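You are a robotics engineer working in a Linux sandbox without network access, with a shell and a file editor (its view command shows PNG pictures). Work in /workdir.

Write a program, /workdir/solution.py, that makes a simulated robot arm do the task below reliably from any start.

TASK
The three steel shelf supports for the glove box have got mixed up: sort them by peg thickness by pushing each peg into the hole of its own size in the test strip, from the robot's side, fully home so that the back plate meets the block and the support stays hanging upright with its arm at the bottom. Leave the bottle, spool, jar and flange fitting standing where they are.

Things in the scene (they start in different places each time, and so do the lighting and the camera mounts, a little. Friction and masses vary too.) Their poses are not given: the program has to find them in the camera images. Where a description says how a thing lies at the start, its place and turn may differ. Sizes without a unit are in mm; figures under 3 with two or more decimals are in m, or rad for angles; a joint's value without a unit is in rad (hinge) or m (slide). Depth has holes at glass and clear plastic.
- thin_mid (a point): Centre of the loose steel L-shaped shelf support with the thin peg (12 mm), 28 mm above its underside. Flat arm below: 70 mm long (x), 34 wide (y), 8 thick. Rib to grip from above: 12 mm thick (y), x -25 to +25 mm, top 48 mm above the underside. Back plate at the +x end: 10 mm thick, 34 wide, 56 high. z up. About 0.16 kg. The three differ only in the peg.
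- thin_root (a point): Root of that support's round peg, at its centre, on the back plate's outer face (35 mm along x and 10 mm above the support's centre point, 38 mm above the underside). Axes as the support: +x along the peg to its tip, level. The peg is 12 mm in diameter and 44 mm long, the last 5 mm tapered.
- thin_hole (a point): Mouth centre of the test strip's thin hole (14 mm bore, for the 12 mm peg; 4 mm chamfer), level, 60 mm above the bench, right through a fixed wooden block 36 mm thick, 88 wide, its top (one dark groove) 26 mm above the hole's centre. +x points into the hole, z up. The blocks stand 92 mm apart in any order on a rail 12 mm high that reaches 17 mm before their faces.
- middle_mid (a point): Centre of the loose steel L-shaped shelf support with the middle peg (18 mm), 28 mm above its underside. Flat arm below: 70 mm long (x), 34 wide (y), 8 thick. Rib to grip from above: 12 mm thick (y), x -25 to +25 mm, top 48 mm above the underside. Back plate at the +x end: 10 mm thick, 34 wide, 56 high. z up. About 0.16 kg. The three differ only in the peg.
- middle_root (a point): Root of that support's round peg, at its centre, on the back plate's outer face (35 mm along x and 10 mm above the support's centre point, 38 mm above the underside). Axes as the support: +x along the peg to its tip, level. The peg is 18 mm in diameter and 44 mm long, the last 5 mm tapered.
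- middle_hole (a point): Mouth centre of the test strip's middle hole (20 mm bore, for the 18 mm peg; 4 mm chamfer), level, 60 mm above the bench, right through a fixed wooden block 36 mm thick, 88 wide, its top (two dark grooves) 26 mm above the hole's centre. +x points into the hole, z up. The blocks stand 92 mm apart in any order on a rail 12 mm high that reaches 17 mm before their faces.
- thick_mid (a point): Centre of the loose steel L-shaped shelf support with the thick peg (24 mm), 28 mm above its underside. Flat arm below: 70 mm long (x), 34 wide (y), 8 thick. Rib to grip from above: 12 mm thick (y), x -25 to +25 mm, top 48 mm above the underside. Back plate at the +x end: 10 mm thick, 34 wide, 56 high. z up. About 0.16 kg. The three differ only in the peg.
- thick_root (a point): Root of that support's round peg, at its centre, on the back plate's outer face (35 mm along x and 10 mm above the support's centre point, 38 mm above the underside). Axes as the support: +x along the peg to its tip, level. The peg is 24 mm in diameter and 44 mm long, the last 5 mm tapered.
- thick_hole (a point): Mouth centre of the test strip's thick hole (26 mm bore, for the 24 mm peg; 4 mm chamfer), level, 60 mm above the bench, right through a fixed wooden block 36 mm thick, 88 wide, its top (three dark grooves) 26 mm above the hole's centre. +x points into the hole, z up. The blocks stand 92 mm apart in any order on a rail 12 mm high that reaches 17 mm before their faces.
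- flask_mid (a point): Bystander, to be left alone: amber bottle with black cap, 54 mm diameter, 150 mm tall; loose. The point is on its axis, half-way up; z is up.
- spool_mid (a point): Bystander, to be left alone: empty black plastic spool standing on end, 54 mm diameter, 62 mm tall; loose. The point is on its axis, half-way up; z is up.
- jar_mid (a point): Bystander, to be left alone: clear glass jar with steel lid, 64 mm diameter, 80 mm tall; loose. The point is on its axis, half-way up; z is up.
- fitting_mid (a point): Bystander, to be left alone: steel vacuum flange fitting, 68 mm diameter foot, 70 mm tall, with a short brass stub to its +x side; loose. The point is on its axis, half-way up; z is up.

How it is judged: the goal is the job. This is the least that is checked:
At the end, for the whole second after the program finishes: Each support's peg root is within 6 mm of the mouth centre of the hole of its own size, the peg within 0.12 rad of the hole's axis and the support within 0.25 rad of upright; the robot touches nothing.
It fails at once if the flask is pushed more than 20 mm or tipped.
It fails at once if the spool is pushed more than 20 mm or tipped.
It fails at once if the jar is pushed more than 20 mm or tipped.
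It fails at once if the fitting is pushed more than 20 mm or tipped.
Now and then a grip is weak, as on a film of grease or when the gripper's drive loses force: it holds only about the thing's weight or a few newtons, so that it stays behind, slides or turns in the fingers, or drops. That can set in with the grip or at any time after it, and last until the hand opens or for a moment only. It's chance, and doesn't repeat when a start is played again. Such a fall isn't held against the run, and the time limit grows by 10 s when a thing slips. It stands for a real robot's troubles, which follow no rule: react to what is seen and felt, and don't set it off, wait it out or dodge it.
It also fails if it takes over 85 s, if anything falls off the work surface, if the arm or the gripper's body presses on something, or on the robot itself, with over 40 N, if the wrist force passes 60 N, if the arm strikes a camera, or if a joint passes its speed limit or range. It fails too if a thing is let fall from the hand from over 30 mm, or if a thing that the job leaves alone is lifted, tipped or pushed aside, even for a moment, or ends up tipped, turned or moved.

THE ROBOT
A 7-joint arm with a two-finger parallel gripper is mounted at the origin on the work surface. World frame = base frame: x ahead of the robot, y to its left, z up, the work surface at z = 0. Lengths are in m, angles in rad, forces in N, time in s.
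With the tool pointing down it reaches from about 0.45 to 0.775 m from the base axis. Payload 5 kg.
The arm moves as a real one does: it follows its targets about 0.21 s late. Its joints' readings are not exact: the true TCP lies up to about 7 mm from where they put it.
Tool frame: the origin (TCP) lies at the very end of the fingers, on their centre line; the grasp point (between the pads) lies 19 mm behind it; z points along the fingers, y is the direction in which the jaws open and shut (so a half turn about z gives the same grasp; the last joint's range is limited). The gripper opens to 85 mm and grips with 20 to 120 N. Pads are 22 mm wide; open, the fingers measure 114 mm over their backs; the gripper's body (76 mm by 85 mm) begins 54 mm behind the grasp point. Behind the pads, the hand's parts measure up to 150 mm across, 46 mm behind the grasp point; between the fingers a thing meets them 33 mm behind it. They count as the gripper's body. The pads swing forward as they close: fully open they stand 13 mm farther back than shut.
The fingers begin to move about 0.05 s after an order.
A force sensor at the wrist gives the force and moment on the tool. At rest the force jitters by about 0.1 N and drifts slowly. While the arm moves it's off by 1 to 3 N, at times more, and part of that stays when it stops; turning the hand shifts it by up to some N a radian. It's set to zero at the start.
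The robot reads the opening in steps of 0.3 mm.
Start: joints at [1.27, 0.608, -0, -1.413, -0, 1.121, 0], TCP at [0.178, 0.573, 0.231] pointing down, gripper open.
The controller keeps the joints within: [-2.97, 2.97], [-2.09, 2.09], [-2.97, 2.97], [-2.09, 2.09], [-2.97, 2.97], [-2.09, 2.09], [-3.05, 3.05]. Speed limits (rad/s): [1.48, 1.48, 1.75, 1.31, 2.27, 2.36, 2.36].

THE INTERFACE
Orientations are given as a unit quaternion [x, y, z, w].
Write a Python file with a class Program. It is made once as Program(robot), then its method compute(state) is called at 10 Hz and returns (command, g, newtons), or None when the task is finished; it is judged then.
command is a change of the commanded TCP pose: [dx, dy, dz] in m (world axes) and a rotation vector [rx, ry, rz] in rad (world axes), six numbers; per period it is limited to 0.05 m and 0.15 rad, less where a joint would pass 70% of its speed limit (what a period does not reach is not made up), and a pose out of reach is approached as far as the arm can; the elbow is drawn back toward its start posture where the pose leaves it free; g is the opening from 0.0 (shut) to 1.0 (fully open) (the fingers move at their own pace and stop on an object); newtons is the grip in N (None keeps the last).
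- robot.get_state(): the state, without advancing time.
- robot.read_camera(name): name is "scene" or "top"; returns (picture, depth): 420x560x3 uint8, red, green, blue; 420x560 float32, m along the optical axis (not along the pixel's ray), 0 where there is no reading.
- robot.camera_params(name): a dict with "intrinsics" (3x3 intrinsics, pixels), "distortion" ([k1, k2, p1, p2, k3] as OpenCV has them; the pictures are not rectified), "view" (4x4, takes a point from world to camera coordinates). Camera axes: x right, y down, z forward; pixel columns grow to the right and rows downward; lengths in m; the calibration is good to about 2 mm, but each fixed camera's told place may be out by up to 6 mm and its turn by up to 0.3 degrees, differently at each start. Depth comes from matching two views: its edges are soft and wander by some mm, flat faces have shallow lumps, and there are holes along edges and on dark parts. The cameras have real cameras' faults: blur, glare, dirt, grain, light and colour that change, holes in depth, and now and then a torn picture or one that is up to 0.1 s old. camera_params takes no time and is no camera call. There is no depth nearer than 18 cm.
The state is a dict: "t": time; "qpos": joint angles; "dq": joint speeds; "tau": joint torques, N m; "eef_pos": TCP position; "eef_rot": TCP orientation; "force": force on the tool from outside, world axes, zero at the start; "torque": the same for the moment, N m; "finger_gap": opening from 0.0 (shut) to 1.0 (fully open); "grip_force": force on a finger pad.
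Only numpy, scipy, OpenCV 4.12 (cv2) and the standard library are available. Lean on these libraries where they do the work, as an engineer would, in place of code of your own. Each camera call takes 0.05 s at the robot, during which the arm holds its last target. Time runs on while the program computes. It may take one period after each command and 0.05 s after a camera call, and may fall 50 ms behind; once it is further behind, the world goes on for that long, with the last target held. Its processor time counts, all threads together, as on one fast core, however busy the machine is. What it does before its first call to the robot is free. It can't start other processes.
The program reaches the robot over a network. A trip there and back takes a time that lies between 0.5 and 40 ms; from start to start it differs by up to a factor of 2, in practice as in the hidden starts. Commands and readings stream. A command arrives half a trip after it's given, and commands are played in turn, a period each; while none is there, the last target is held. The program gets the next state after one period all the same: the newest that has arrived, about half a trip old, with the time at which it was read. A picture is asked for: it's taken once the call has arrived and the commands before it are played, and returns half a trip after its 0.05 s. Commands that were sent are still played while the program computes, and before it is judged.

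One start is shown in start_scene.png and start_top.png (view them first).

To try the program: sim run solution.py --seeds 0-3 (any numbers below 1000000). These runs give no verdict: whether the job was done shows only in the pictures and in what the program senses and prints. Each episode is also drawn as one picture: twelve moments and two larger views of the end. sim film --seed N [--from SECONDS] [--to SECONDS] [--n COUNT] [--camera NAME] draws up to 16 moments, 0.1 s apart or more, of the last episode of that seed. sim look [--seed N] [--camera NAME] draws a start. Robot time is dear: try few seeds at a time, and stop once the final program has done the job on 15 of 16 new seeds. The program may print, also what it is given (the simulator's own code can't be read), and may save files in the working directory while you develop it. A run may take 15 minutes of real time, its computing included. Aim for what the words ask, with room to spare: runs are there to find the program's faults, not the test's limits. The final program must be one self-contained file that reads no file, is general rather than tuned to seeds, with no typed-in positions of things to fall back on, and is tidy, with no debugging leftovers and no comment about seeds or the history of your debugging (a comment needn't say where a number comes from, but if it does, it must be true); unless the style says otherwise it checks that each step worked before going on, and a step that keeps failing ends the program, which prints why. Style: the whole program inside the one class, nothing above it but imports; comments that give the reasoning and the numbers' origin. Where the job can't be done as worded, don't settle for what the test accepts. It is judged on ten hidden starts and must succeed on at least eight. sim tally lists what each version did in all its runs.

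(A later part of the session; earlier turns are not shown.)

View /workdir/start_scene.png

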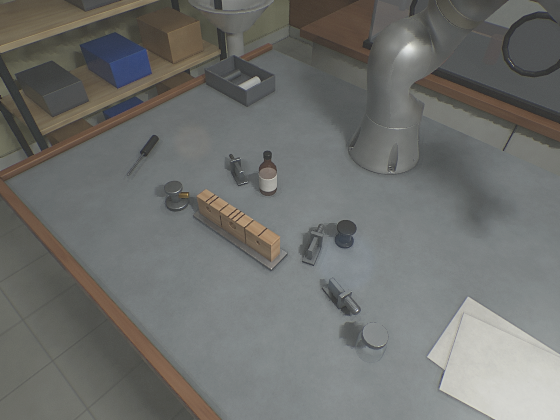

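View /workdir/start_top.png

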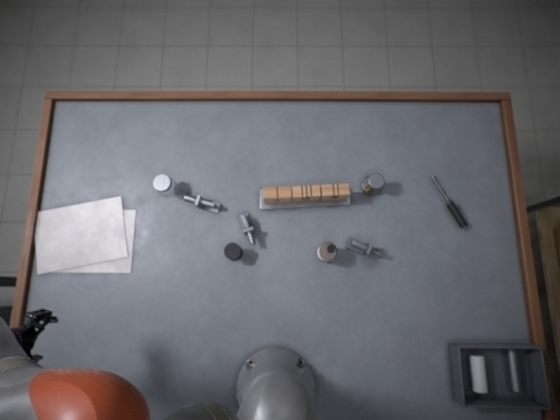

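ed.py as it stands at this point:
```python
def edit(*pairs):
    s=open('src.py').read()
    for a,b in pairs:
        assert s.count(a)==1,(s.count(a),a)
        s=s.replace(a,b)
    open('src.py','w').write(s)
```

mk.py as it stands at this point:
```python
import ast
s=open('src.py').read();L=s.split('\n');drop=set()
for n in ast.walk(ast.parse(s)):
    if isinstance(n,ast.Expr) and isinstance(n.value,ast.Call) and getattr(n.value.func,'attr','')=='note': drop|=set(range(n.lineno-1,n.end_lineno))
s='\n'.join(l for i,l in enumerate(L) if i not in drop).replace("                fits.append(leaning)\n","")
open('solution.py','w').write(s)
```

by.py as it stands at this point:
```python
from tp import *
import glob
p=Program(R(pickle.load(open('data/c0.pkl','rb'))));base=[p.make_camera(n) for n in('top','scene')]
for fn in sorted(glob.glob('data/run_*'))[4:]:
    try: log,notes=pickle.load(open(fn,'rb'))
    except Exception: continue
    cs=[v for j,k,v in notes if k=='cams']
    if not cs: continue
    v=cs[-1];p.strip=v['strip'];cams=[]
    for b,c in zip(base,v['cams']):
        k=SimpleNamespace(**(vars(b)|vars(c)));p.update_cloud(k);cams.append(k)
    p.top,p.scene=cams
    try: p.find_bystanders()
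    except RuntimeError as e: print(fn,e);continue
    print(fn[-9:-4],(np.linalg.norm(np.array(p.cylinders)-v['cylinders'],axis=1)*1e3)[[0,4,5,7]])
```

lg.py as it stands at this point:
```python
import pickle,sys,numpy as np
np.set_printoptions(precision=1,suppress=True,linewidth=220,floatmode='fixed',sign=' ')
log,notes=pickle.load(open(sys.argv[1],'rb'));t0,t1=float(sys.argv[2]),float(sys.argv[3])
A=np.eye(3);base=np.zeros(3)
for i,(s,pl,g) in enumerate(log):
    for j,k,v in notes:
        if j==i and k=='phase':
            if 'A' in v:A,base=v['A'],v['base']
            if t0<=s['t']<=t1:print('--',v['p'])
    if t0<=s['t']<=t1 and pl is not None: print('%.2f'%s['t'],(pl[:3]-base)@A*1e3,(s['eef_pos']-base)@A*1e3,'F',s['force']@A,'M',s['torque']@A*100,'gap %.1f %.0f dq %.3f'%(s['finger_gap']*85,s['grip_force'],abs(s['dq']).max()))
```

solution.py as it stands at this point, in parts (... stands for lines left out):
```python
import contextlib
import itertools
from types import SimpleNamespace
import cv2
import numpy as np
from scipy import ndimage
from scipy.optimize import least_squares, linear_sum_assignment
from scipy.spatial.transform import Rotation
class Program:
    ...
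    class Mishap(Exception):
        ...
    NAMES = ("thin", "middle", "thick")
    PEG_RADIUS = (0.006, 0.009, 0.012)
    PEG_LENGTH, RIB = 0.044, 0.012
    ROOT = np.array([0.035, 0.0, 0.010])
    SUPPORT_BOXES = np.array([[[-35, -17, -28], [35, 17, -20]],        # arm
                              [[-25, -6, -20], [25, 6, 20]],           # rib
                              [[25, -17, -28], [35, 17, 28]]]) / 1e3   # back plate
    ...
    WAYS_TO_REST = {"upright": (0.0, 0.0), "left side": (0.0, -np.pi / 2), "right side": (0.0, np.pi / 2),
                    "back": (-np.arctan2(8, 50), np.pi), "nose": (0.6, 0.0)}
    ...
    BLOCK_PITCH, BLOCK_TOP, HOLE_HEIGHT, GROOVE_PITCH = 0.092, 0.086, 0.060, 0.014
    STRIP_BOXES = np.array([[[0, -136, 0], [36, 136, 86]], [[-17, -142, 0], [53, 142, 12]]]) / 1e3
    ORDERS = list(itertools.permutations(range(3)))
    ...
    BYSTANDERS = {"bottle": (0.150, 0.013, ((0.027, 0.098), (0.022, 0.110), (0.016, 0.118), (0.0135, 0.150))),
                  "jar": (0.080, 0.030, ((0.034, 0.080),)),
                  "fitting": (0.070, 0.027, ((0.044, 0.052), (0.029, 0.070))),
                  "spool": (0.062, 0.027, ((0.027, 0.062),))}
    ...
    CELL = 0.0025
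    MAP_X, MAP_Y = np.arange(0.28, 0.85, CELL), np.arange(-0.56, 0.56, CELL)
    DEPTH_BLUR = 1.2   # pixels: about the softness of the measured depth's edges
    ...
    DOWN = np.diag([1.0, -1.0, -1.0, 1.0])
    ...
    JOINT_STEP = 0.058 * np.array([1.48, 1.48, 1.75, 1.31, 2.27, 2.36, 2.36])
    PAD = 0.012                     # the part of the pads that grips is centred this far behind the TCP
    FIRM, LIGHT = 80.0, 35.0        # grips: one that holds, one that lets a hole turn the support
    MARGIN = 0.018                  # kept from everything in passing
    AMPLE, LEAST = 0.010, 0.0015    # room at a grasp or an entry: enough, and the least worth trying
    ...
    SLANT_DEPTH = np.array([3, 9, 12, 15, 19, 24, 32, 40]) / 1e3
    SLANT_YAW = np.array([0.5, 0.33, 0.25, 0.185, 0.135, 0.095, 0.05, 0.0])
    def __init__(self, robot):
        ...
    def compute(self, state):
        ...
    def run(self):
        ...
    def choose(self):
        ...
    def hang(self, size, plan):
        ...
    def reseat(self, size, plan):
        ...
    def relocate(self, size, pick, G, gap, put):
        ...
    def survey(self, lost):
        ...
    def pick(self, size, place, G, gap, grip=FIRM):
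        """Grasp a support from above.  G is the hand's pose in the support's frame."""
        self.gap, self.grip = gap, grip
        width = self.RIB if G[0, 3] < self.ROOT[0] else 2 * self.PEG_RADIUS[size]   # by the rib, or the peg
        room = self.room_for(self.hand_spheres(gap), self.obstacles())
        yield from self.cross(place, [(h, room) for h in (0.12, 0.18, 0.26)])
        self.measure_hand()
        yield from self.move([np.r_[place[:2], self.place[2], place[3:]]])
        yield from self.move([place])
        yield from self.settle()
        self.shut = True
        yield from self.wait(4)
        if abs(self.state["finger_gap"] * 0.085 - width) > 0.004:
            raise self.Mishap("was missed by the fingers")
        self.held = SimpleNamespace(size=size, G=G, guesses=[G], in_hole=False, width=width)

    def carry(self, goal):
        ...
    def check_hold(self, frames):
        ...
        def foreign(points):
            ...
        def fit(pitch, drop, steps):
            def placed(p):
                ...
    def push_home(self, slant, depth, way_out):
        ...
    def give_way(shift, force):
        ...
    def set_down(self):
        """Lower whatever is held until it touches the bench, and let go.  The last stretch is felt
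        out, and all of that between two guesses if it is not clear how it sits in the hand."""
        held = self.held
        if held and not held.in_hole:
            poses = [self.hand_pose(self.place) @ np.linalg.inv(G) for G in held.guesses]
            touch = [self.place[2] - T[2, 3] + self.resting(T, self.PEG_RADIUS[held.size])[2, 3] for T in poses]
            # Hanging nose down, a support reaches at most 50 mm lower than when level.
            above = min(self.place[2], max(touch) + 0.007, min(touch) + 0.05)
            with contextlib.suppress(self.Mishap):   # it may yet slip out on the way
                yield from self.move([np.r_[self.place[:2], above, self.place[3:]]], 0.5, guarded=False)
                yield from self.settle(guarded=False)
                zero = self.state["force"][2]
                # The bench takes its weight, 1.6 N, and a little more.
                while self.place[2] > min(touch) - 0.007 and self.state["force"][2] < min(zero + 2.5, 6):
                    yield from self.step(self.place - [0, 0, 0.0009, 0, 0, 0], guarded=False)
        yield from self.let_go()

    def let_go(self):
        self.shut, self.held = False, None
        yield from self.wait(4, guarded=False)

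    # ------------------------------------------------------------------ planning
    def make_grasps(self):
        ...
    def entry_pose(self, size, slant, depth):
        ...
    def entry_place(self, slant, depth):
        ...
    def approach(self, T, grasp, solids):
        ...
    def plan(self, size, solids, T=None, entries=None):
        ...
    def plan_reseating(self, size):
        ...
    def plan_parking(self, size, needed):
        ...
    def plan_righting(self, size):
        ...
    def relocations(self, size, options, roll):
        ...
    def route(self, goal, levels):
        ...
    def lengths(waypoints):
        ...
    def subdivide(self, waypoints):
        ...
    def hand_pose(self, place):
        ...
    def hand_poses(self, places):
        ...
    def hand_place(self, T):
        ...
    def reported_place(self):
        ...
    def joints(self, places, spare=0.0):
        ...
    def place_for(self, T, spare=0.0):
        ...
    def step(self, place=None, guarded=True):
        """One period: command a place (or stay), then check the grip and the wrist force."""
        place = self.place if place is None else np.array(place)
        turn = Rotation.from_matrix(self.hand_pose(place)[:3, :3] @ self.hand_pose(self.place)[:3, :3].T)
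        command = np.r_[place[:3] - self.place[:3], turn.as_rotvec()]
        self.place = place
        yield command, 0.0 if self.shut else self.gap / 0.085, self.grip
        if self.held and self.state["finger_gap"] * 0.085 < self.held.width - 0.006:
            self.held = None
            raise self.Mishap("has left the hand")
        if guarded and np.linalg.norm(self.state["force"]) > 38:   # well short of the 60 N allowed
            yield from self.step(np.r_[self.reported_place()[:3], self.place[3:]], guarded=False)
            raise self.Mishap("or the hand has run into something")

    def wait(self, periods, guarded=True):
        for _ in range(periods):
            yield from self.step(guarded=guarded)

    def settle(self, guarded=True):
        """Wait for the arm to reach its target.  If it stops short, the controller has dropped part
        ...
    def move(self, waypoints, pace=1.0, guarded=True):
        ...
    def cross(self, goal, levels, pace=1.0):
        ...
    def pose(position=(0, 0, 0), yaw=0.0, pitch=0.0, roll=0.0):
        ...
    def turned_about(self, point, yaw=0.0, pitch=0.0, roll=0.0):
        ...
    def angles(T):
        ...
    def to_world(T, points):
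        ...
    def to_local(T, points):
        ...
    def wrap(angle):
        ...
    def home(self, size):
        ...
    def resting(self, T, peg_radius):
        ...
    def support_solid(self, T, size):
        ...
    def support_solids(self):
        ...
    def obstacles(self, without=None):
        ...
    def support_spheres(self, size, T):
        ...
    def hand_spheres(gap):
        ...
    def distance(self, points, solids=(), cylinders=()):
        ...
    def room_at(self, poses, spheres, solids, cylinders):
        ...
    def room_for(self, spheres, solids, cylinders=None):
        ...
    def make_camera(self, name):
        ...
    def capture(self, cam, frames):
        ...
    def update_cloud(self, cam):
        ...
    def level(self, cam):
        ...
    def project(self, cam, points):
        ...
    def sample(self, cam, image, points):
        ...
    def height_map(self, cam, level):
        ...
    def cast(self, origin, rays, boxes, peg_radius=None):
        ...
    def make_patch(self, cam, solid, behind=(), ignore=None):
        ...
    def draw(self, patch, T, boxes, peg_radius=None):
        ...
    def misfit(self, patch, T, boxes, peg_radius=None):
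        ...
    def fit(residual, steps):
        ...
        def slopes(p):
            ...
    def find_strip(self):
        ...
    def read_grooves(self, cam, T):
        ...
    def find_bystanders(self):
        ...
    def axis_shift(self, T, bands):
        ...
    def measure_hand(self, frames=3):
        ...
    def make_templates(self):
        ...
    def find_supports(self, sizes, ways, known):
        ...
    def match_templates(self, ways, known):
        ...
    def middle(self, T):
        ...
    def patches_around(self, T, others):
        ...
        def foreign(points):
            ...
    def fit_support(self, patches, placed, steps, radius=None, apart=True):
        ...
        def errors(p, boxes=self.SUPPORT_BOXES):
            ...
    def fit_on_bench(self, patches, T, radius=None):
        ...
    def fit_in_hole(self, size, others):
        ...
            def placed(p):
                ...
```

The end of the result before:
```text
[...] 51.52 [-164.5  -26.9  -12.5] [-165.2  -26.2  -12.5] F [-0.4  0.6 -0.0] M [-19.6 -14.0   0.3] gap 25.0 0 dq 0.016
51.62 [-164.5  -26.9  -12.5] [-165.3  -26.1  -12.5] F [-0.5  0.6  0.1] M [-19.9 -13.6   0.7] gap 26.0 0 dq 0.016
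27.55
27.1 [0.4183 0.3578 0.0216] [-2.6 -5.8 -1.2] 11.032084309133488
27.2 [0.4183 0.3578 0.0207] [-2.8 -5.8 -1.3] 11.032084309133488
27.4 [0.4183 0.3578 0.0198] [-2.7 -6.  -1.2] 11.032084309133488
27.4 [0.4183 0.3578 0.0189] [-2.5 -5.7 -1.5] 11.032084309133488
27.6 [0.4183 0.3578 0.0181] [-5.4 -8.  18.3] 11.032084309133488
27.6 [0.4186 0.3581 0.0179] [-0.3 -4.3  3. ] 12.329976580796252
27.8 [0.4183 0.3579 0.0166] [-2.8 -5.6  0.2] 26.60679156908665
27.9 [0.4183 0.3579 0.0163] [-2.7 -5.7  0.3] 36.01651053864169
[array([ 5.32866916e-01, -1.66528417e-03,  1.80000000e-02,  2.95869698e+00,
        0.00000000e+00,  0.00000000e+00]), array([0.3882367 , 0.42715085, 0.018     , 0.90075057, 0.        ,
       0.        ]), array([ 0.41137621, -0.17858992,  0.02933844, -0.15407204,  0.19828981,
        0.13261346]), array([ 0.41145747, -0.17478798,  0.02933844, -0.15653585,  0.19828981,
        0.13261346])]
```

```bash
cd /workdir; python3 - <<'E'
from ed import edit
edit(
("        self.gap, self.grip = gap, grip\n","        self.gap = gap\n"),
("        self.shut = True\n        yield from self.wait(4)\n",
'''        # The pads press the support onto the bench as they square it up, so they close gently first.
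        self.shut, self.grip = True, 20.0
        yield from self.wait(4)
        self.grip = grip
        yield from self.wait(1)
'''),
("[0, 0, 0.0009, 0, 0, 0]","[0, 0, 0.0006, 0, 0, 0]"),
('''        self.shut, self.held = False, None
        yield from self.wait(4, guarded=False)
''','''        self.shut, self.held = False, None
        yield from self.halt()
        yield from self.wait(3, guarded=False)
'''),
("            yield from self.step(np.r_[self.reported_place()[:3], self.place[3:]], guarded=False)\n            raise","            yield from self.halt()\n            raise"),
('''    def wait(self, periods''','''    def halt(self):
        """Take the target back to where the hand is, so that it presses no further."""
        yield from self.step(np.r_[self.reported_place()[:3], self.place[3:]], guarded=False)

    def wait(self, periods'''),
)
E
python3 mk.py; cat src.py p_dev.py > dev.py && sim run dev.py --seeds 35,28 | uniq | tee o.txt; python3 by.py | tail -2; f=$(grep -A3 'seed 35: ' o.txt | grep -o 'data/run.*'); python3 lg.py $f 36 50 | grep -B7 -A4 closed | cut -c1-140
```

```text
seed 35: ran (58.61 s, 4.28 s of it while the program computed)
  peaks (forces smoothed over 0.04 s; joint_speed as a share of its limit): {'wrist_N': 37.79, 'joint_speed': 0.57}
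  printed:
    data/run_1799221165635_28988.pkl
    0.0 HANG 1 room 10.0 G [  2. -10.] pitch -0.0 slant 0.00/18
    5.7   hand [0.6 0.9]
    11.4   {'p': 'carried', 'h': np.float64(-6.938893903907228e-18)}
    11.4   hand [-0.3 -0.3]
    11.4   inhand [-3.2  1.  -0.3] pitch 0.002 [0.97]
    18.5   stop 44.6 [ 0.  -0.   0.7] [-14.  -0.   7.]
    19.0 HANG 0 room 10.0 G [  2. -10.] pitch -0.0 slant 0.00/18
    21.4   hand [-3.4 -1.9]
    28.4   {'p': 'carried', 'h': np.float64(0.08600000000000001)}
    28.4   hand [ 5.6 -0.6]
    28.4   inhand [0.1 5.4 4. ] pitch 0.003 [0.8]
    30.1   hand [-1.4  1.3]
    30.1   inhand [-3.   1.7 -1. ] pitch 0.048 [0.96]
    36.8   stop 43.1 [ 0. -1.  0.] [-13.  -0.   3.]
    37.3 HANG 2 room 4.8 G [-0.384  1.239] pitch 0.2 slant 0.00/18
    40.9   hand [-2.   0.6]
    43.2 s: the thick support or the hand has run into something.
    43.6   {'p': 'survey'}
    45.9   seen 0 q0.94 41.9 [ 605. -112.   46.] [ 0.   -0.06 -0.01]
    45.9   seen 1 q0.95 41.1 [588. -21.  46.] [ 0.   -0.06  0.03]
    45.9   seen 2 q0.00 62.3 [592.  71.  48.] [ 0.   -0.06 -0.2 ]
    45.9   seen 0 q0.94 41.9 [ 605. -112.   46.] [ 0.   -0.06 -0.01]
    45.9   seen 1 q0.95 41.1 [588. -21.  46.] [ 0.   -0.06  0.03]
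    45.9   seen 2 q0.95 None [ 412. -177.   28.] [-0.34  0.    0.  ]
    45.9 s: seen: thin 41.9 mm in, roll -0.01; middle 41.1 mm in, roll +0.03; thick on the bench, roll +0.00.
    45.9 HANG 2 room 3.0 G [-0.384  1.239] pitch 0.2 slant 0.00/18
    49.9   hand [1.1 0.1]
    52.3 s: the thick support or the hand has run into something.
    52.7   {'p': 'survey'}
    55.0   seen 0 q0.94 41.9 [ 605. -112.   46.] [-0.   -0.06 -0.01]
    55.0   seen 1 q0.92 41.7 [588. -21.  46.] [ 0.   -0.06  0.03]
    55.0   seen 2 q0.00 61.9 [592.  71.  48.] [-0.   -0.06 -0.2 ]
    55.0   seen 0 q0.94 41.9 [ 605. -112.   46.] [-0.   -0.06 -0.01]
    55.0   seen 1 q0.92 41.7 [588. -21.  46.] [ 0.   -0.06  0.03]
    55.0   seen 2 q0.94 None [ 412. -174.   28.] [-0.32  0.    0.  ]
    55.0 s: seen: thin 41.9 mm in, roll -0.01; middle 41.7 mm in, roll +0.03; thick on the bench, roll +0.00.
    Stopped: there is no room to bring the thick support home without touching something else.
seed 28: ran (68.22 s, 2.41 s of it while the program computed)
  peaks (forces smoothed over 0.04 s; joint_speed as a share of its limit): {'wrist_N': 16.54, 'joint_speed': 0.53}
  printed:
    data/run_1799221165725_28989.pkl
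    0.0 HANG 1 room 10.0 G [  2. -10.] pitch -0.0 slant 0.00/18
    4.8   hand [-1.4  8. ]
    9.9   {'p': 'carried', 'h': np.float64(-6.938893903907228e-18)}
    9.9   hand [ 2.1 -0.2]
    9.9   inhand [  0.4   0.4 -24. ] pitch -0.026 [0.96]
    9.9 s: the middle support has slipped in the hand.
    11.0   {'p': 'down', 'z': np.float64(0.03639999999999997), 'touch': [np.float64(0.043833527986773535)]}
    11.4   {'p': 'survey'}
    14.2   seen 0 q0.95 None [ 466. -336.   28.] [-2.14  0.    0.  ]
    14.2   seen 1 q0.40 17.9 [563. -19.  33.] [ 0.   -0.25 -0.07]
    14.2   seen 2 q0.98 None [429. 401.  28.] [-1.5  0.   0. ]
    14.2   seen 0 q0.95 None [ 466. -336.   28.] [-2.14  0.    0.  ]
    14.2   seen 1 q0.92 None [527. -10.  28.] [-0.01  0.    0.  ]
    14.2   seen 2 q0.98 None [429. 401.  28.] [-1.5  0.   0. ]
    14.2 s: seen: thin on the bench, roll +0.00; middle on the bench, roll +0.00; thick on the bench, roll +0.00.
    14.2 HANG 1 room 10.0 G [  2. -10.] pitch -0.0 slant 0.00/18
    18.5   hand [-0.4 -0. ]
    21.6   {'p': 'carried', 'h': np.float64(-6.938893903907228e-18)}
    21.6   hand [0.5 0. ]
    21.6   inhand [-0.8 -0.6 -3.1] pitch 0.033 [0.89]
    28.6   stop 42.5 [ 0.  -0.5 -0.3] [-14.  -0.  11.]
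    29.1 HANG 0 room 10.0 G [  2. -10.] pitch -0.0 slant 0.00/18
    31.9   hand [ 0.6 -0.4]
    37.4   {'p': 'carried', 'h': np.float64(0.08600000000000001)}
    37.4   hand [-2.9  2.1]
    37.4   inhand [ 0.8 -0.3  1.9] pitch -0.001 [0.75]
    39.1   hand [-0.7 -1.1]
    39.1   inhand [-1.2 -0.8 -1.1] pitch 0.045 [0.93]
    45.7   stop 42.6 [ 0.  -0.3 -0.6] [-15.  -0.   3.]
    46.2 HANG 2 room 10.0 G [  2. -10.] pitch -0.0 slant 0.00/10
    49.0   hand [-0.2 -0.6]
    54.6   {'p': 'carried', 'h': np.float64(0.055999999999999994)}
    54.6   hand [2.5 1.4]
    54.6   inhand [0.3 1.  1. ] pitch 0.032 [0.86]
    56.2   hand [-0.7 -1.9]
    56.2   inhand [-2.   1.2 -2.2] pitch 0.022 [0.95]
    63.0   stop 44.1 [ 0.  -0.8 -1.3] [-12.  -0.   3.]
    63.5   {'p': 'survey'}
    66.1   seen 0 q0.89 41.7 [601.  68.  46.] [ 0.   -0.06 -0.04]
    66.1   seen 1 q0.93 40.8 [583. -22.  46.] [ 0.   -0.06  0.02]
    66.1   seen 2 q0.91 41.4 [ 567. -113.   46.] [ 0.   -0.06 -0.02]
    66.1   seen 0 q0.89 41.7 [601.  68.  46.] [ 0.   -0.06 -0.04]
    66.1   seen 1 q0.93 40.8 [583. -22.  46.] [ 0.   -0.06  0.02]
    66.1   seen 2 q0.91 41.4 [ 567. -113.   46.] [ 0.   -0.06 -0.02]
    66.1 s: seen: thin 41.7 mm in, roll -0.04; middle 40.8 mm in, roll +0.02; thick 41.4 mm in, roll -0.02.
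    66.1 s: all three supports are home.
seed 28 drawn, picture: /workdir/pics/film_62_28.png
seed 35 drawn, picture: /workdir/pics/film_62_35.png
2 run
28988 [0.8 0.4 0.8 0.3]
28989 [0.2 1.1 1.6 0.5]
```

```bash
cd /workdir; python3 lg.py data/run_1799221165635_28988.pkl 42.4 43.6 | cut -c1-140;  python3 lg.py data/run_1799221165635_28988.pkl 7 8.4 | cut -c1-140
```

```text
42.49 [-164.6  -30.2  -12.1] [-163.7  -30.3  -11.2] F [-0.5  0.7 -0.2] M [-19.4 -14.3   0.4] gap 36.0 0 dq 0.085
42.59 [-164.6  -30.2  -12.1] [-163.8  -30.3  -11.8] F [-0.3  0.6 -0.1] M [-19.9 -14.5   0.3] gap 36.0 0 dq 0.086
42.69 [-164.6  -30.2  -12.1] [-163.8  -30.3  -12.0] F [-0.3  0.6 -0.0] M [-20.5 -13.3  -0.4] gap 35.4 0 dq 0.077
42.79 [-164.6  -30.2  -12.1] [-163.8  -30.3  -12.0] F [-0.4  0.7 -0.0] M [-20.1 -14.1   0.9] gap 21.4 0 dq 0.074
42.89 [-164.6  -30.2  -12.1] [-163.7  -30.4  -11.9] F [-1.9 -1.2 12.5] M [-26.9  60.5  10.8] gap 13.3 19 dq 0.073
42.99 [-164.6  -30.2  -12.1] [-163.7  -30.5  -11.9] F [-1.9 -0.7 11.9] M [-23.8  59.1   9.9] gap 13.3 19 dq 0.070
43.09 [-164.6  -30.6  -11.5] [-163.7  -30.7  -11.5] F [-4.5 -3.9 37.7] M [-24.6 207.3  29.3] gap 11.0 78 dq 0.070
43.19 [-164.6  -30.7  -11.4] [-163.7  -30.8  -11.4] F [-4.6 -3.4 35.4] M [-29.4 199.7  28.2] gap 10.7 77 dq 0.069
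43.29 [-164.6  -30.7  -11.4] [-163.7  -30.9  -11.3] F [-2.1 -1.2 22.3] M [ 18.8  97.2   7.0] gap 11.4 55 dq 0.067
43.39 [-164.6  -30.7  -11.4] [-163.7  -30.6  -11.6] F [-0.8  0.7  0.2] M [-19.9 -12.9   0.7] gap 25.3 0 dq 0.062
43.49 [-164.6  -30.7  -11.4] [-163.7  -30.7  -11.5] F [-0.7  0.4  0.2] M [-20.3 -12.4   0.0] gap 36.0 0 dq 0.058
-- survey
43.59 [-164.6  -30.7    1.9] [-163.7  -30.7  -11.5] F [-0.5  0.6  0.3] M [-19.3 -13.0  -0.1] gap 36.0 0 dq 0.059
7.03 [532.9  -1.7  18.0] [532.8  -2.6  32.5] F [-0.5  0.8 -1.7] M [ 3.5 -4.9 -2.5] gap 36.0 0 dq 0.216
7.12 [532.9  -1.7  18.0] [532.5  -2.5  24.5] F [ 1.4  0.8 -0.5] M [ 3.8 -6.1 -3.9] gap 36.0 0 dq 0.105
7.22 [532.9  -1.7  18.0] [532.4  -2.5  20.8] F [ 1.3  1.5 -0.7] M [ 5.0 -4.9 -2.9] gap 36.0 0 dq 0.044
7.33 [532.9  -1.7  18.0] [532.3  -2.5  19.2] F [ 1.3  1.4 -0.3] M [ 4.1 -5.8 -4.0] gap 36.0 0 dq 0.019
7.42 [532.9  -1.7  18.0] [532.3  -2.5  18.5] F [ 1.5  1.2 -0.1] M [ 3.6 -5.7 -3.2] gap 36.0 0 dq 0.009
7.53 [532.9  -1.7  18.0] [532.3  -2.5  18.2] F [ 1.5  1.2 -0.3] M [ 4.2 -5.4 -2.0] gap 35.4 0 dq 0.008
7.62 [532.9  -1.7  18.0] [532.3  -2.5  18.1] F [ 1.4  1.1 -0.3] M [ 3.9 -5.5 -2.9] gap 21.4 0 dq 0.007
7.72 [532.9  -1.7  18.0] [532.4  -2.5  18.1] F [ 1.3  1.2  1.0] M [-2.1  1.3 -3.6] gap 11.7 23 dq 0.010
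7.83 [532.9  -1.7  18.0] [532.4  -2.5  18.1] F [ 1.2  1.7  3.3] M [ 2.1 -3.3 -3.6] gap 11.7 23 dq 0.007
-- closed
7.92 [532.9  -1.7  25.3] [532.5  -2.5  18.2] F [ 1.3  1.8  5.9] M [ 2.2 -1.7 -3.7] gap 11.0 79 dq 0.010
8.03 [532.9  -1.7  32.7] [532.5  -2.5  18.3] F [ 1.8  1.4 -1.0] M [  2.8 -13.4  -2.9] gap 11.0 78 dq 0.011
8.12 [532.9  -1.7  40.0] [532.2  -2.5  20.0] F [ 0.7  1.1 -3.2] M [ 3.0 -5.3 -2.7] gap 11.0 78 dq 0.066
8.22 [532.8  -2.1  40.0] [532.2  -2.5  24.6] F [ 0.9  2.1 -2.6] M [ 4.0 -7.2 -3.6] gap 11.0 78 dq 0.111
8.32 [532.8  -2.9  40.0] [532.3  -2.5  30.6] F [ 0.2  1.8 -3.0] M [ 4.3 -7.1 -3.2] gap 11.0 78 dq 0.119
```

```bash
cd /workdir; python3 - <<'E'
from ed import edit
edit(
('''        # The pads press the support onto the bench as they square it up, so they close gently first.
        self.shut, self.grip = True, 20.0
        yield from self.wait(4)
''','''        # Squaring a support up on the bench levers it against the bench, at full grip with some 40 N.
        # So the jaws close gently, and one that still sits askew is lifted clear before they tighten.
        self.shut, self.grip = True, 20.0
        yield from self.wait(4)
        if self.loose[size].depth is None and 0.0004 < self.state["finger_gap"] * 0.085 - width < 0.006:
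            yield from self.step(self.place + [0, 0, 0.004, 0, 0, 0])
            yield from self.wait(3)
'''),
('''        if abs(self.state["finger_gap"] * 0.085 - width) > 0.004:
            raise self.Mishap("was missed by the fingers")
        self.held = SimpleNamespace(size=size, G=G, guesses=[G], in_hole=False, width=width)
''','''        if abs(self.state["finger_gap"] * 0.085 - width) > 0.004:
            raise self.Mishap("was missed by the fingers")
        self.held = SimpleNamespace(size=size, G=G, guesses=[G], in_hole=False, width=width)
'''),
)
E
python3 mk.py; cat src.py p_dev.py > dev.py && sim run dev.py --seeds 35 | uniq | tee o.txt; python3 by.py | tail -1
```

```text
seed 35: ran (59.02 s, 1.26 s of it while the program computed)
  peaks (forces smoothed over 0.04 s; joint_speed as a share of its limit): {'wrist_N': 15.57, 'joint_speed': 0.57}
  printed:
    data/run_1799221377081_3051.pkl
    0.0 HANG 1 room 10.0 G [  2. -10.] pitch -0.0 slant 0.00/18
    5.5   hand [0.6 1.1]
    11.3   {'p': 'carried', 'h': np.float64(-6.938893903907228e-18)}
    11.3   hand [-0.6 -0.6]
    11.3   inhand [-2.9  1.3 -0. ] pitch 0.008 [0.94]
    18.2   stop 44.5 [0.  0.  0.4] [-15.   0.   7.]
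    18.7 HANG 0 room 10.0 G [  2. -10.] pitch -0.0 slant 0.00/18
    21.1   hand [-3.3 -1.5]
    28.1   {'p': 'carried', 'h': np.float64(0.08600000000000001)}
    28.1   hand [5.  0.1]
    28.1   inhand [-0.3  3.8  3.4] pitch -0.031 [0.81]
    29.8   hand [-0.7 -0. ]
    29.8   inhand [-3.3  1.7 -1. ] pitch 0.051 [0.94]
    36.4   stop 42.6 [ 0.  -1.4 -0.2] [-15.   0.   3.]
    36.9 HANG 2 room 4.8 G [-0.384  1.239] pitch 0.2 slant 0.00/18
    40.5   hand [-2.6  0.5]
    45.5   {'p': 'carried', 'h': np.float64(0.056000000000000015)}
    45.5   hand [0.8 0.8]
    45.5   inhand [-1.1  0.9  2.8] pitch -0.001 [0.81]
    47.1   hand [-0.6  1.4]
    47.1   inhand [-2.9 -1.  -0. ] pitch 0.079 [0.92]
    53.8   stop 42.1 [ 0.   0.  -0.7] [-12.   1.   8.]
    54.3   {'p': 'survey'}
    57.0   seen 0 q0.96 41.7 [ 605. -112.   46.] [-0.   -0.06  0.  ]
    57.0   seen 1 q0.93 40.6 [587. -21.  46.] [-0.   -0.06  0.03]
    57.0   seen 2 q0.97 42.0 [572.  69.  46.] [-0.   -0.06  0.  ]
    57.0   seen 0 q0.96 41.7 [ 605. -112.   46.] [-0.   -0.06  0.  ]
    57.0   seen 1 q0.93 40.6 [587. -21.  46.] [-0.   -0.06  0.03]
    57.0   seen 2 q0.97 42.0 [572.  69.  46.] [-0.   -0.06  0.  ]
    57.0 s: seen: thin 41.7 mm in, roll +0.00; middle 40.6 mm in, roll +0.03; thick 42.0 mm in, roll +0.00.
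    57.0 s: all three supports are home.
seed 35 drawn, picture: /workdir/pics/film_63_35.png
1 run
_3051 [0.9 0.7 1.9 0.4]
```

```bash
cd /workdir && python3 mk.py && wc -l solution.py && grep -n "note\|seed" solution.py; sim run solution.py --seeds 100-103
```

```bash
cd /workdir && sed -n 1,420p solution.py
```

```text
1077 solution.py
seed 100: ran (62.09 s, 2.04 s of it while the program computed)
  peaks (forces smoothed over 0.04 s; joint_speed as a share of its limit): {'wrist_N': 19.66, 'joint_speed': 0.52}
  printed:
    22.8 s: the middle support has slipped in the hand.
    27.5 s: seen: thin on the bench, roll +0.00; middle on the bench, roll +0.00; thick 42.0 mm in, roll +0.00.
    60.0 s: seen: thin 41.2 mm in, roll +0.01; middle 40.0 mm in, roll +0.03; thick 42.8 mm in, roll +0.05.
    60.0 s: all three supports are home.
seed 101: ran (63.1 s, 2.23 s of it while the program computed)
  peaks (forces smoothed over 0.04 s; joint_speed as a share of its limit): {'wrist_N': 19.71, 'joint_speed': 0.55}
  printed:
    37.7 s: the thick support has slipped in the hand.
    43.5 s: seen: thin 41.2 mm in, roll -0.00; middle 40.3 mm in, roll +0.01; thick on the bench, roll +0.00.
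    61.1 s: seen: thin 41.4 mm in, roll -0.00; middle 40.8 mm in, roll +0.02; thick 41.4 mm in, roll -0.01.
    61.1 s: all three supports are home.
seed 102: ran (59.31 s, 2.22 s of it while the program computed)
  peaks (forces smoothed over 0.04 s; joint_speed as a share of its limit): {'wrist_N': 15.05, 'joint_speed': 0.55}
  printed:
    22.5 s: the thin support has slipped in the hand.
    26.1 s: seen: thin on the bench, roll +0.00; middle 39.5 mm in, roll -0.01; thick on the bench, roll +0.00.
    57.2 s: seen: thin 41.8 mm in, roll +0.02; middle 40.0 mm in, roll -0.05; thick 42.0 mm in, roll +0.01.
    57.2 s: all three supports are home.
seed 103: ran (58.98 s, 1.32 s of it while the program computed)
  peaks (forces smoothed over 0.04 s; joint_speed as a share of its limit): {'wrist_N': 15.12, 'joint_speed': 0.43}
  printed:
    56.9 s: seen: thin 42.2 mm in, roll +0.04; middle 40.8 mm in, roll -0.01; thick 41.3 mm in, roll -0.03.
    56.9 s: all three supports are home.
seed 100 drawn, picture: /workdir/pics/film_67_100.png
seed 101 drawn, picture: /workdir/pics/film_67_101.png
seed 102 drawn, picture: /workdir/pics/film_67_102.png
seed 103 drawn, picture: /workdir/pics/film_67_103.png
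4 run
```

```text
import contextlib
import itertools
from types import SimpleNamespace

import cv2
import numpy as np
from scipy import ndimage
from scipy.optimize import least_squares, linear_sum_assignment
from scipy.spatial.transform import Rotation


class Program:
    """Sorts three shelf supports into the holes of the test strip.

    Things are found by fitting drawn depth to measured depth.  The cameras and the arm are each
    out by more than the pegs' 1 mm of play, so the scene camera also measures the hand before
    a grasp and the held support before it enters, and the wrist sensor guides the last bit.
    Whenever a step goes wrong, the arm stands aside, looks again and plans afresh.

    The job is one generator that yields a command a period.  Poses are 4x4 matrices; units are
    m, rad, N and s.  A support's `size` is 0, 1 or 2, from thin to thick.
    """

    class Mishap(Exception):
        """A step failed in a way that a fresh look and another try may mend."""

    # The parts, from the task's description.  Boxes are (low corner, high corner).
    NAMES = ("thin", "middle", "thick")
    PEG_RADIUS = (0.006, 0.009, 0.012)
    PEG_LENGTH, RIB = 0.044, 0.012
    ROOT = np.array([0.035, 0.0, 0.010])
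    SUPPORT_BOXES = np.array([[[-35, -17, -28], [35, 17, -20]],        # arm
                              [[-25, -6, -20], [25, 6, 20]],           # rib
                              [[25, -17, -28], [35, 17, 28]]]) / 1e3   # back plate
    # (pitch, roll) in which a support can rest.  On its back it lies on the plate's top and the
    # rib's end; on its nose, on the peg's tip and the plate's foot.
    WAYS_TO_REST = {"upright": (0.0, 0.0), "left side": (0.0, -np.pi / 2), "right side": (0.0, np.pi / 2),
                    "back": (-np.arctan2(8, 50), np.pi), "nose": (0.6, 0.0)}
    # The strip's frame lies on the bench under the mouth of the centre block's hole.  The rail's
    # length and the grooves' spacing are read off the pictures.
    BLOCK_PITCH, BLOCK_TOP, HOLE_HEIGHT, GROOVE_PITCH = 0.092, 0.086, 0.060, 0.014
    STRIP_BOXES = np.array([[[0, -136, 0], [36, 136, 86]], [[-17, -142, 0], [53, 142, 12]]]) / 1e3
    ORDERS = list(itertools.permutations(range(3)))
    # Bystanders: height and radius of the top face, then the upright cylinders (radius, top) that
    # enclose the thing.  What the task does not give is read off the pictures.
    BYSTANDERS = {"bottle": (0.150, 0.013, ((0.027, 0.098), (0.022, 0.110), (0.016, 0.118), (0.0135, 0.150))),
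                  "jar": (0.080, 0.030, ((0.034, 0.080),)),
                  "fitting": (0.070, 0.027, ((0.044, 0.052), (0.029, 0.070))),
                  "spool": (0.062, 0.027, ((0.027, 0.062),))}

    # Maps seen from above cover the bench ahead of the arm, in cells a little under a pixel.
    CELL = 0.0025
    MAP_X, MAP_Y = np.arange(0.28, 0.85, CELL), np.arange(-0.56, 0.56, CELL)
    DEPTH_BLUR = 1.2   # pixels: about the softness of the measured depth's edges

    # The hand's `place` is [x, y, z, yaw, pitch, roll], the angles counted from pointing down.
    DOWN = np.diag([1.0, -1.0, -1.0, 1.0])
    # Most a joint may turn in a period: 58 % of its speed limit, as the controller cuts at 70 %.
    JOINT_STEP = 0.058 * np.array([1.48, 1.48, 1.75, 1.31, 2.27, 2.36, 2.36])
    PAD = 0.012                     # the part of the pads that grips is centred this far behind the TCP
    FIRM, LIGHT = 80.0, 35.0        # grips: one that holds, one that lets a hole turn the support
    MARGIN = 0.018                  # kept from everything in passing
    AMPLE, LEAST = 0.010, 0.0015    # room at a grasp or an entry: enough, and the least worth trying
    # Yaw that a peg can have against its hole, by the depth of its tip.  Taper and chamfer leave
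    # it free for 9 mm; after that r / cos(yaw) + tan(yaw) * (depth - 9 mm) / 2 <= r + 0.8 mm.
    SLANT_DEPTH = np.array([3, 9, 12, 15, 19, 24, 32, 40]) / 1e3
    SLANT_YAW = np.array([0.5, 0.33, 0.25, 0.185, 0.135, 0.095, 0.05, 0.0])

    def __init__(self, robot):
        self.robot = robot
        self.templates = self.make_templates()
        self.grasps = self.make_grasps()
        self.loose = {}              # size: what was seen of each support that is not yet home
        self.hung = set()
        self.parked = set()
        self.gap, self.shut, self.grip = 0.085, False, self.FIRM   # the opening applies when not shut
        self.held = None             # the support in the hand, if any
        self.error = np.zeros(3)     # where the cameras see the TCP, less where the joints put it
        self.job = self.run()

    def compute(self, state):
        self.state = state
        try:
            return next(self.job, None)
        except RuntimeError as reason:
            print(f"Stopped: {reason}.")
        except self.Mishap:
            print("Stopped: the hand ran into something while standing aside.")
        return None

    # ------------------------------------------------------------------ the job

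    def run(self):
        self.cameras = self.top, self.scene = self.make_camera("top"), self.make_camera("scene")
        for cam in self.cameras:
            self.capture(cam, 6)
            self.level(cam)
        self.find_strip()
        self.find_bystanders()
        self.loose = self.find_supports([0, 1, 2], ["upright"], [])
        self.place = self.reported_place()
        tries = [0, 0, 0]
        while self.loose:
            size, action = self.choose()
            tries[size] += 1
            if tries[size] > 6:
                raise RuntimeError(f"the {self.NAMES[size]} support is not home after six tries")
            try:
                yield from action
            except self.Mishap as mishap:
                print(f"{self.state['t']:.1f} s: the {self.NAMES[size]} support {mishap}.")
                yield from self.set_down()
            # A look takes some 4 s; the last one, a mere check, is not worth overrunning 85 s for.
            if size not in self.hung or (not self.loose and self.state["t"] < 77):
                yield from self.survey(None if size in self.hung else size)
        print(f"{self.state['t']:.1f} s: all three supports are home.")

    def choose(self):
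        """The next support and what to do with it: the one with the most room goes first, and of
        equals the one nearest the strip, which opens the way for the others."""
        sizes = sorted(self.loose, key=lambda s: np.linalg.norm(self.loose[s].T[:2, 3] - self.strip[:2, 3]))
        lodged = [s for s in sizes if self.loose[s].depth is not None]
        fallen = [s for s in sizes if s not in lodged and abs(self.angles(self.loose[s].T)[2]) > 0.7]
        plans = {s: self.plan_reseating(s) if s in lodged else self.plan(s, self.obstacles(s))
                 for s in sizes if s not in fallen}
        best = max(plans, key=lambda s: round(plans[s].merit, 3), default=None)
        finish = self.reseat if best in lodged else self.hang
        if best is not None and plans[best].room >= 0.005:
            return best, finish(best, plans[best])
        for size in fallen:
            action = self.plan_righting(size)
            if action:
                return size, action
        # A support may block another's hole, or no one grasp may suit both its place and its hole.
        for size in plans:
            if size not in self.parked and size not in lodged:
                action = self.plan_parking(size, max(plans[best].room + 0.001, self.LEAST))
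                if action:
                    self.parked.add(size)
                    return size, action
        if best is None or plans[best].room < self.LEAST:
            raise RuntimeError("there is no room to bring the " + " or ".join(self.NAMES[s] for s in sizes)
                               + " support home without touching something else")
        return best, finish(best, plans[best])

    def hang(self, size, plan):
        yield from self.pick(size, plan.pick, plan.G, plan.gap)
        start = self.place_for(self.entry_pose(size, plan.slant, -plan.standoff) @ plan.G)
        yield from self.carry(start)
        if self.place[2] > start[2] + 0.015:
            # A support that has turned in the fingers would strike the bench on the way down.
            yield from self.check_hold(3)
            yield from self.move([np.r_[start[:2], self.place[2], start[3:]]])
        yield from self.move([start])
        for _ in range(3):
            self.held.G = yield from self.check_hold(5)
            places = [self.entry_place(plan.slant, d) for d in np.linspace(-plan.standoff, self.PEG_LENGTH, 8)]
            if self.room_for(self.hand_spheres(self.RIB), self.obstacles(size))(places).min() < 0:
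                raise self.Mishap("sits in the hand so that there is no room to push it in")
            # Line up, then quickly to 4 mm before the mouth: the measurement is good to a mm or two.
            yield from self.move([self.entry_place(plan.slant, d) for d in (0.002 - plan.standoff, -0.004)], 0.3)
            if (yield from self.push_home(plan.slant, -0.004, -plan.standoff)):
                return
        raise self.Mishap("does not go in")

    def reseat(self, size, plan):
        """Grasp a support that hangs in its hole askew or not fully home, and finish the job."""
        depth = self.loose[size].depth - 0.002
        yield from self.pick(size, plan.pick, plan.G, plan.gap, self.LIGHT)
        self.held.in_hole = True
        yield from self.move([self.entry_place(0.0, depth)], 0.3)
        if not (yield from self.push_home(0.0, depth, -0.016)):
            raise self.Mishap("does not go in")

    def relocate(self, size, pick, G, gap, put):
        """Set a support down elsewhere, and draw the hand back along its fingers."""
        yield from self.pick(size, pick, G, gap)
        yield from self.carry(put + [0, 0, 0.025, 0, 0, 0])
        yield from self.set_down()
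        yield from self.move([self.place - np.r_[0.04 * self.hand_pose(self.place)[:3, 2], 0, 0, 0]], 0.5)

    def survey(self, lost):
        """Stand aside and find every support again, first where it is expected.  `lost` is the one,
        if any, that may be anywhere."""
        side = 1.05 * (1 if self.place[1] > 0 else -1)
        aside = np.array([0.6 * np.cos(side), 0.6 * np.sin(side), 0.19, side, 0, 0])
        aside[3] -= np.clip(self.joints(self.place)[0][0, 6], -2.5, 2.5)
        solids = self.obstacles(lost)
        yield from self.cross(aside, [(h, self.room_for(self.hand_spheres(self.gap), solids)) for h in (0.19, 0.26)])
        for cam in self.cameras:
            self.capture(cam, 4)
        strip = [(self.strip, self.STRIP_BOXES)]
        seen = {}
        for size in range(3):
            others = strip + [solid for s, solid in self.support_solids().items() if s not in (size, lost)]
            if size in self.hung or size == lost or self.loose[size].depth is not None:
                seen[size] = self.fit_in_hole(size, others)
            else:
                patches = self.patches_around(self.loose[size].T, others)
                seen[size] = self.fit_on_bench(patches, self.loose[size].T, self.PEG_RADIUS[size])
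        doubtful = [s for s in seen if seen[s].quality < 0.8]
        sure = [self.support_solid(seen[s].T, s) for s in seen if s not in doubtful]
        for size, found in self.find_supports(doubtful, self.WAYS_TO_REST, sure).items():
            tip = self.to_world(found.T, self.ROOT + [self.PEG_LENGTH, 0, 0])
            if found.quality > seen[size].quality and self.distance(tip, strip) > -0.008:   # else it is in its hole
                seen[size] = found
        for size, found in seen.items():
            if found.quality < 0.3:
                raise RuntimeError(f"the {self.NAMES[size]} support is not to be seen")
        # Let go, a support droops by its peg's play (2 mm in 32) until the foot of its plate, 38 mm
        # below, meets the block.  That draws its root out by 2.4 mm; the rest is for measuring error.
        self.hung = {s for s, f in seen.items() if f.depth is not None
                     and f.depth > self.PEG_LENGTH - 0.005 and abs(self.angles(f.T)[2]) < 0.17}
        self.loose = {s: f for s, f in seen.items() if s not in self.hung}
        states = [f"{name} {'on the bench' if f.depth is None else f'{f.depth * 1e3:.1f} mm in'}, "
                  f"roll {self.angles(f.T)[2]:+.2f}" for name, f in zip(self.NAMES, seen.values())]
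        print(f"{self.state['t']:.1f} s: seen: {'; '.join(states)}.")

    # ------------------------------------------------------------------ handling

    def pick(self, size, place, G, gap, grip=FIRM):
        """Grasp a support from above.  G is the hand's pose in the support's frame."""
        self.gap = gap
        width = self.RIB if G[0, 3] < self.ROOT[0] else 2 * self.PEG_RADIUS[size]   # by the rib, or the peg
        room = self.room_for(self.hand_spheres(gap), self.obstacles())
        yield from self.cross(place, [(h, room) for h in (0.12, 0.18, 0.26)])
        self.measure_hand()
        yield from self.move([np.r_[place[:2], self.place[2], place[3:]]])
        yield from self.move([place])
        yield from self.settle()
        # Squaring a support up on the bench levers it against the bench, at full grip with some 40 N.
        # So the jaws close gently, and one that still sits askew is lifted clear before they tighten.
        self.shut, self.grip = True, 20.0
        yield from self.wait(4)
        if self.loose[size].depth is None and 0.0004 < self.state["finger_gap"] * 0.085 - width < 0.006:
            yield from self.step(self.place + [0, 0, 0.004, 0, 0, 0])
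            yield from self.wait(3)
        self.grip = grip
        yield from self.wait(1)
        if abs(self.state["finger_gap"] * 0.085 - width) > 0.004:
            raise self.Mishap("was missed by the fingers")
        self.held = SimpleNamespace(size=size, G=G, guesses=[G], in_hole=False, width=width)

    def carry(self, goal):
        """Carry the held support to above the goal.  It goes as low as it can, and round the
        bystanders rather than over them: should it fall, it falls little and on none of them."""
        size, solids = self.held.size, self.obstacles(self.held.size)
        hand = self.room_for(self.hand_spheres(self.held.width), solids)
        spheres = self.support_spheres(size, np.linalg.inv(self.held.G))
        over = self.room_for(spheres, solids)
        around = self.room_for(spheres, solids, [(x, y, radius, 1.0) for x, y, radius, _ in self.cylinders])
        levels = [(goal[2] + rise, lambda p: np.minimum(hand(p), around(p))) for rise in (0, 0.018, 0.056, 0.086)]
        levels += [(goal[2] + rise, lambda p: np.minimum(hand(p), over(p))) for rise in (0.1, 0.16, 0.22)]
        yield from self.cross(goal, levels, 0.85)

    def check_hold(self, frames):
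        """Measure how the support really sits in the hand, and return that as a grasp G.  The jaws
        fix its yaw and roll."""
        yield from self.settle()
        self.measure_hand(frames)
        size, hand = self.held.size, self.hand_pose(self.place)
        expected = hand @ np.linalg.inv(self.held.G)
        spheres = self.hand_spheres(self.held.width)
        centres, solids = self.to_world(hand, spheres[:, :3]), self.obstacles(size)

        def foreign(points):
            to_hand = (np.linalg.norm(points[..., None, :] - centres, axis=-1) - spheres[:, 3]).min(-1)
            local = self.to_local(expected, points)
            return (((to_hand < 0.003) & (local[..., 0] < 0.02)) | (local[..., 2] > 0.045)
                    | ((self.distance(points, solids[1:], self.cylinders) < 0.005) & (points[..., 2] > 0.006)))

        reach = np.array([[[-0.035, -0.017, -0.06], [0.079, 0.017, 0.028]]])
        patches = [self.make_patch(self.scene, (expected, reach), solids[:1], foreign)]
        pads = self.to_world(self.held.G, np.array([0, 0, -self.PAD]))

        def fit(pitch, drop, steps):
            def placed(p):
                return expected @ self.pose(p[:3] - [0, 0, drop]) @ self.turned_about(pads, pitch=pitch + p[3:].sum())
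            return self.fit_support(patches, placed, steps, self.PEG_RADIUS[size], apart=False)

        fits = []
        for pitch, drop in ((0, 0), (0, 0.016), (0.4, 0.004), (0.8, 0.004), (1.2, 0.004)):
            fits.append(fit(pitch, drop, [0.001, 0.001, 0.001, 0.03]))
            if fits[-1].quality > 0.75:
                break
        found = min(fits, key=lambda f: f.cost)
        moved = np.linalg.inv(expected) @ found.T
        G = np.linalg.inv(found.T) @ hand
        # More than errors of measurement account for: the grip is not to be trusted.
        if (found.quality < 0.5 or abs(self.angles(moved)[1]) > 0.13
                or np.linalg.norm(self.to_world(moved, pads) - pads) > 0.011):
            self.held.guesses = [G] if found.quality > 0.7 else [self.held.G, G]
            raise self.Mishap("has slipped in the hand")
        if abs(self.angles(moved)[1]) < 0.07:   # within the measurement's scatter: it has not turned
            G = np.linalg.inv(fit(0, 0, [0.001] * 3).T) @ hand
        G[1, 3] *= 0.6   # the jaws centre it, so sideways the hand's own measurement counts as well
        return G

    def push_home(self, slant, depth, way_out):
        """Push the peg in from the given depth of its tip, giving way to side forces, and let go
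        once the plate meets the block.  If it sticks, draw back to `way_out` and return False.

        Contact is about 12 N/mm stiff and the arm runs three periods behind, so the hand creeps
        where contact is due, and against resistance leads the arm by only 1.2 mm (15 N)."""
        size, axes = self.held.size, self.strip[:3, :3]
        yield from self.settle()
        zero, shift, trail = self.state["force"], np.zeros(3), []
        for _ in range(160):
            force = (self.state["force"] - zero) @ axes
            reached = depth - (self.place - self.reported_place())[:3] @ axes[:, 0]
            self.held.in_hole = reached > 0.02
            trail = trail + [reached] if force[0] < -1.8 else []
            at_end = reached > self.PEG_LENGTH - 0.0035
            patience = 4 if at_end else 12
            if force[0] < -9 and len(trail) >= patience and reached - trail[-patience] < 0.0004:
                break
            # A weak grip slides instead: the plate has met the block if that began where it should.
            if trail and self.PEG_LENGTH - 0.003 < trail[0] < reached - 0.0015 and reached > self.PEG_LENGTH + 0.001:
                break
            if reached > self.PEG_LENGTH + 0.007:
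                raise self.Mishap("gave way in the hand while being pushed")
            if force[0] < -5:
                depth = min(depth + 0.0004, reached + 0.0012)
            elif depth > self.PEG_LENGTH - 0.0045:
                depth += 0.00055
            else:
                depth += 0.0008 if depth < (0.028 if slant else 0.016) else 0.0013
            if not (at_end and force[0] < -5):
                shift = self.give_way(shift, force)
            yield from self.step(self.entry_place(slant, depth) + np.r_[axes @ shift, 0, 0, 0])
        if at_end:
            yield from self.step(self.entry_place(slant, reached + 0.0003) + np.r_[axes @ shift, 0, 0, 0])
            yield from self.let_go()
            del self.loose[size]
            self.hung.add(size)
            return True
        print(f"{self.state['t']:.1f} s: the {self.NAMES[size]} peg sticks {reached * 1e3:.0f} mm in.")
        for depth in np.arange(reached, way_out, -0.0015):
            self.held.in_hole = depth > 0.015
            shift = self.give_way(shift, (self.state["force"] - zero) @ axes)
            yield from self.step(self.entry_place(slant, depth) + np.r_[axes @ shift, 0, 0, 0])
        return False

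    @staticmethod
    def give_way(shift, force):
        """Shift the hand with the side force, by about a third of the deflection each period.
        The first newton may be the sensor's own."""
        side = np.r_[0, force[1:] - np.clip(force[1:], -1, 1)]
        return np.clip(shift + np.clip(3e-5 * side, -0.0004, 0.0004), -0.008, 0.008)

    def set_down(self):
        """Lower whatever is held until it touches the bench, and let go.  The last stretch is felt
        out, and all of that between two guesses if it is not clear how it sits in the hand."""
        held = self.held
        if held and not held.in_hole:
            poses = [self.hand_pose(self.place) @ np.linalg.inv(G) for G in held.guesses]
            touch = [self.place[2] - T[2, 3] + self.resting(T, self.PEG_RADIUS[held.size])[2, 3] for T in poses]
            # Hanging nose down, a support reaches at most 50 mm lower than when level.
            above = min(self.place[2], max(touch) + 0.007, min(touch) + 0.05)
            with contextlib.suppress(self.Mishap):   # it may yet slip out on the way
                yield from self.move([np.r_[self.place[:2], above, self.place[3:]]], 0.5, guarded=False)
                yield from self.settle(guarded=False)
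                zero = self.state["force"][2]
                # The bench takes its weight, 1.6 N, and a little more.
                while self.place[2] > min(touch) - 0.007 and self.state["force"][2] < min(zero + 2.5, 6):
                    yield from self.step(self.place - [0, 0, 0.0006, 0, 0, 0], guarded=False)
        yield from self.let_go()

    def let_go(self):
        self.shut, self.held = False, None
        yield from self.halt()
        yield from self.wait(3, guarded=False)

    # ------------------------------------------------------------------ planning

    def make_grasps(self):
        """Ways to grip the rib that keep clear of the support's arm and plate, each with a cost in
        the same unit as room.  Best is upright, low and forward, towards the centre of mass; a tilted,
        high or narrow grasp keeps the hand's wide parts from something tall."""
        own = [(np.eye(4), self.SUPPORT_BOXES[[0, 2]])]
        grasps = []
        for x, z, pitch, gap in itertools.product((0.002, -0.005, -0.012, -0.018), (0.002, 0.008, 0.013),
                                                  (0, 0.2, -0.2, 0.4, -0.4, 0.6, -0.6), (0.036, 0.026)):
            G = self.pose([x, 0, z], pitch=pitch) @ self.DOWN @ self.pose([0, 0, self.PAD])
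            if self.room_for(self.hand_spheres(self.RIB), own, [])(self.hand_place(G))[0] > 0.007:
                cost = 0.06 * (0.002 - x) + 0.15 * (z - 0.002) + 0.006 * abs(pitch) + 0.1 * (0.036 - gap)
                leans = np.array([self.turned_about(np.array([x, 0, z]), roll=lean) @ G for lean in (0, 0.13, -0.13)])
                grasps.append(SimpleNamespace(G=G, gap=gap, cost=cost, leans=leans))
        return sorted(grasps, key=lambda g: g.cost)

    def entry_pose(self, size, slant, depth):
        """The support's pose with its tip at a depth in the hole.  With a slant it comes in yawed,
        its tail swung clear of something before the strip, and straightens as the bore demands."""
        yaw = np.sign(slant) * min(abs(slant), np.interp(depth, self.SLANT_DEPTH, self.SLANT_YAW))
        pivot = max(0.004, (depth - 0.001) / 2)   # half-way along the length that is in the bore
        return (self.holes[size] @ self.pose([pivot, 0, 0], yaw)
                @ self.pose([depth - pivot - self.PEG_LENGTH, 0, 0] - self.ROOT))

    def entry_place(self, slant, depth):
        place = self.hand_place(self.entry_pose(self.held.size, slant, depth) @ self.held.G)
        place[3] = self.place[3] + self.wrap(place[3] - self.place[3])
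        return place

    def approach(self, T, grasp, solids):
        """The room for a grasp of a support at T, and the hand's pose on it before the jaws close.
        The hand leans sideways if that gains enough; the jaws then rock the support square."""
        rooms = self.room_at(T @ grasp.leans, self.hand_spheres(grasp.gap), solids, self.cylinders)
        rooms = np.minimum(rooms, self.AMPLE) - [0, 0.003, 0.003]
        return rooms.max(), grasp.leans[rooms.argmax()]

    def plan(self, size, solids, T=None, entries=None):
        """The grasp and the entry (slant, standoff) that leave the most room for their cost."""
        T = self.loose[size].T if T is None else T
        slanted = [(slant, 0.012) for slant in (0.17, -0.17, 0.33, -0.33, 0.48, -0.48)]
        entries = entries or [(0.0, 0.018), (0.0, 0.010), *slanted]
        # Support and hand along each entry.  Only the support may touch the strip.
        body = self.support_spheres(size, np.eye(4))
        paths = []
        for slant, standoff in entries:
            path = np.array([self.entry_pose(size, slant, d) for d in np.linspace(-standoff, self.PEG_LENGTH, 13)])
```

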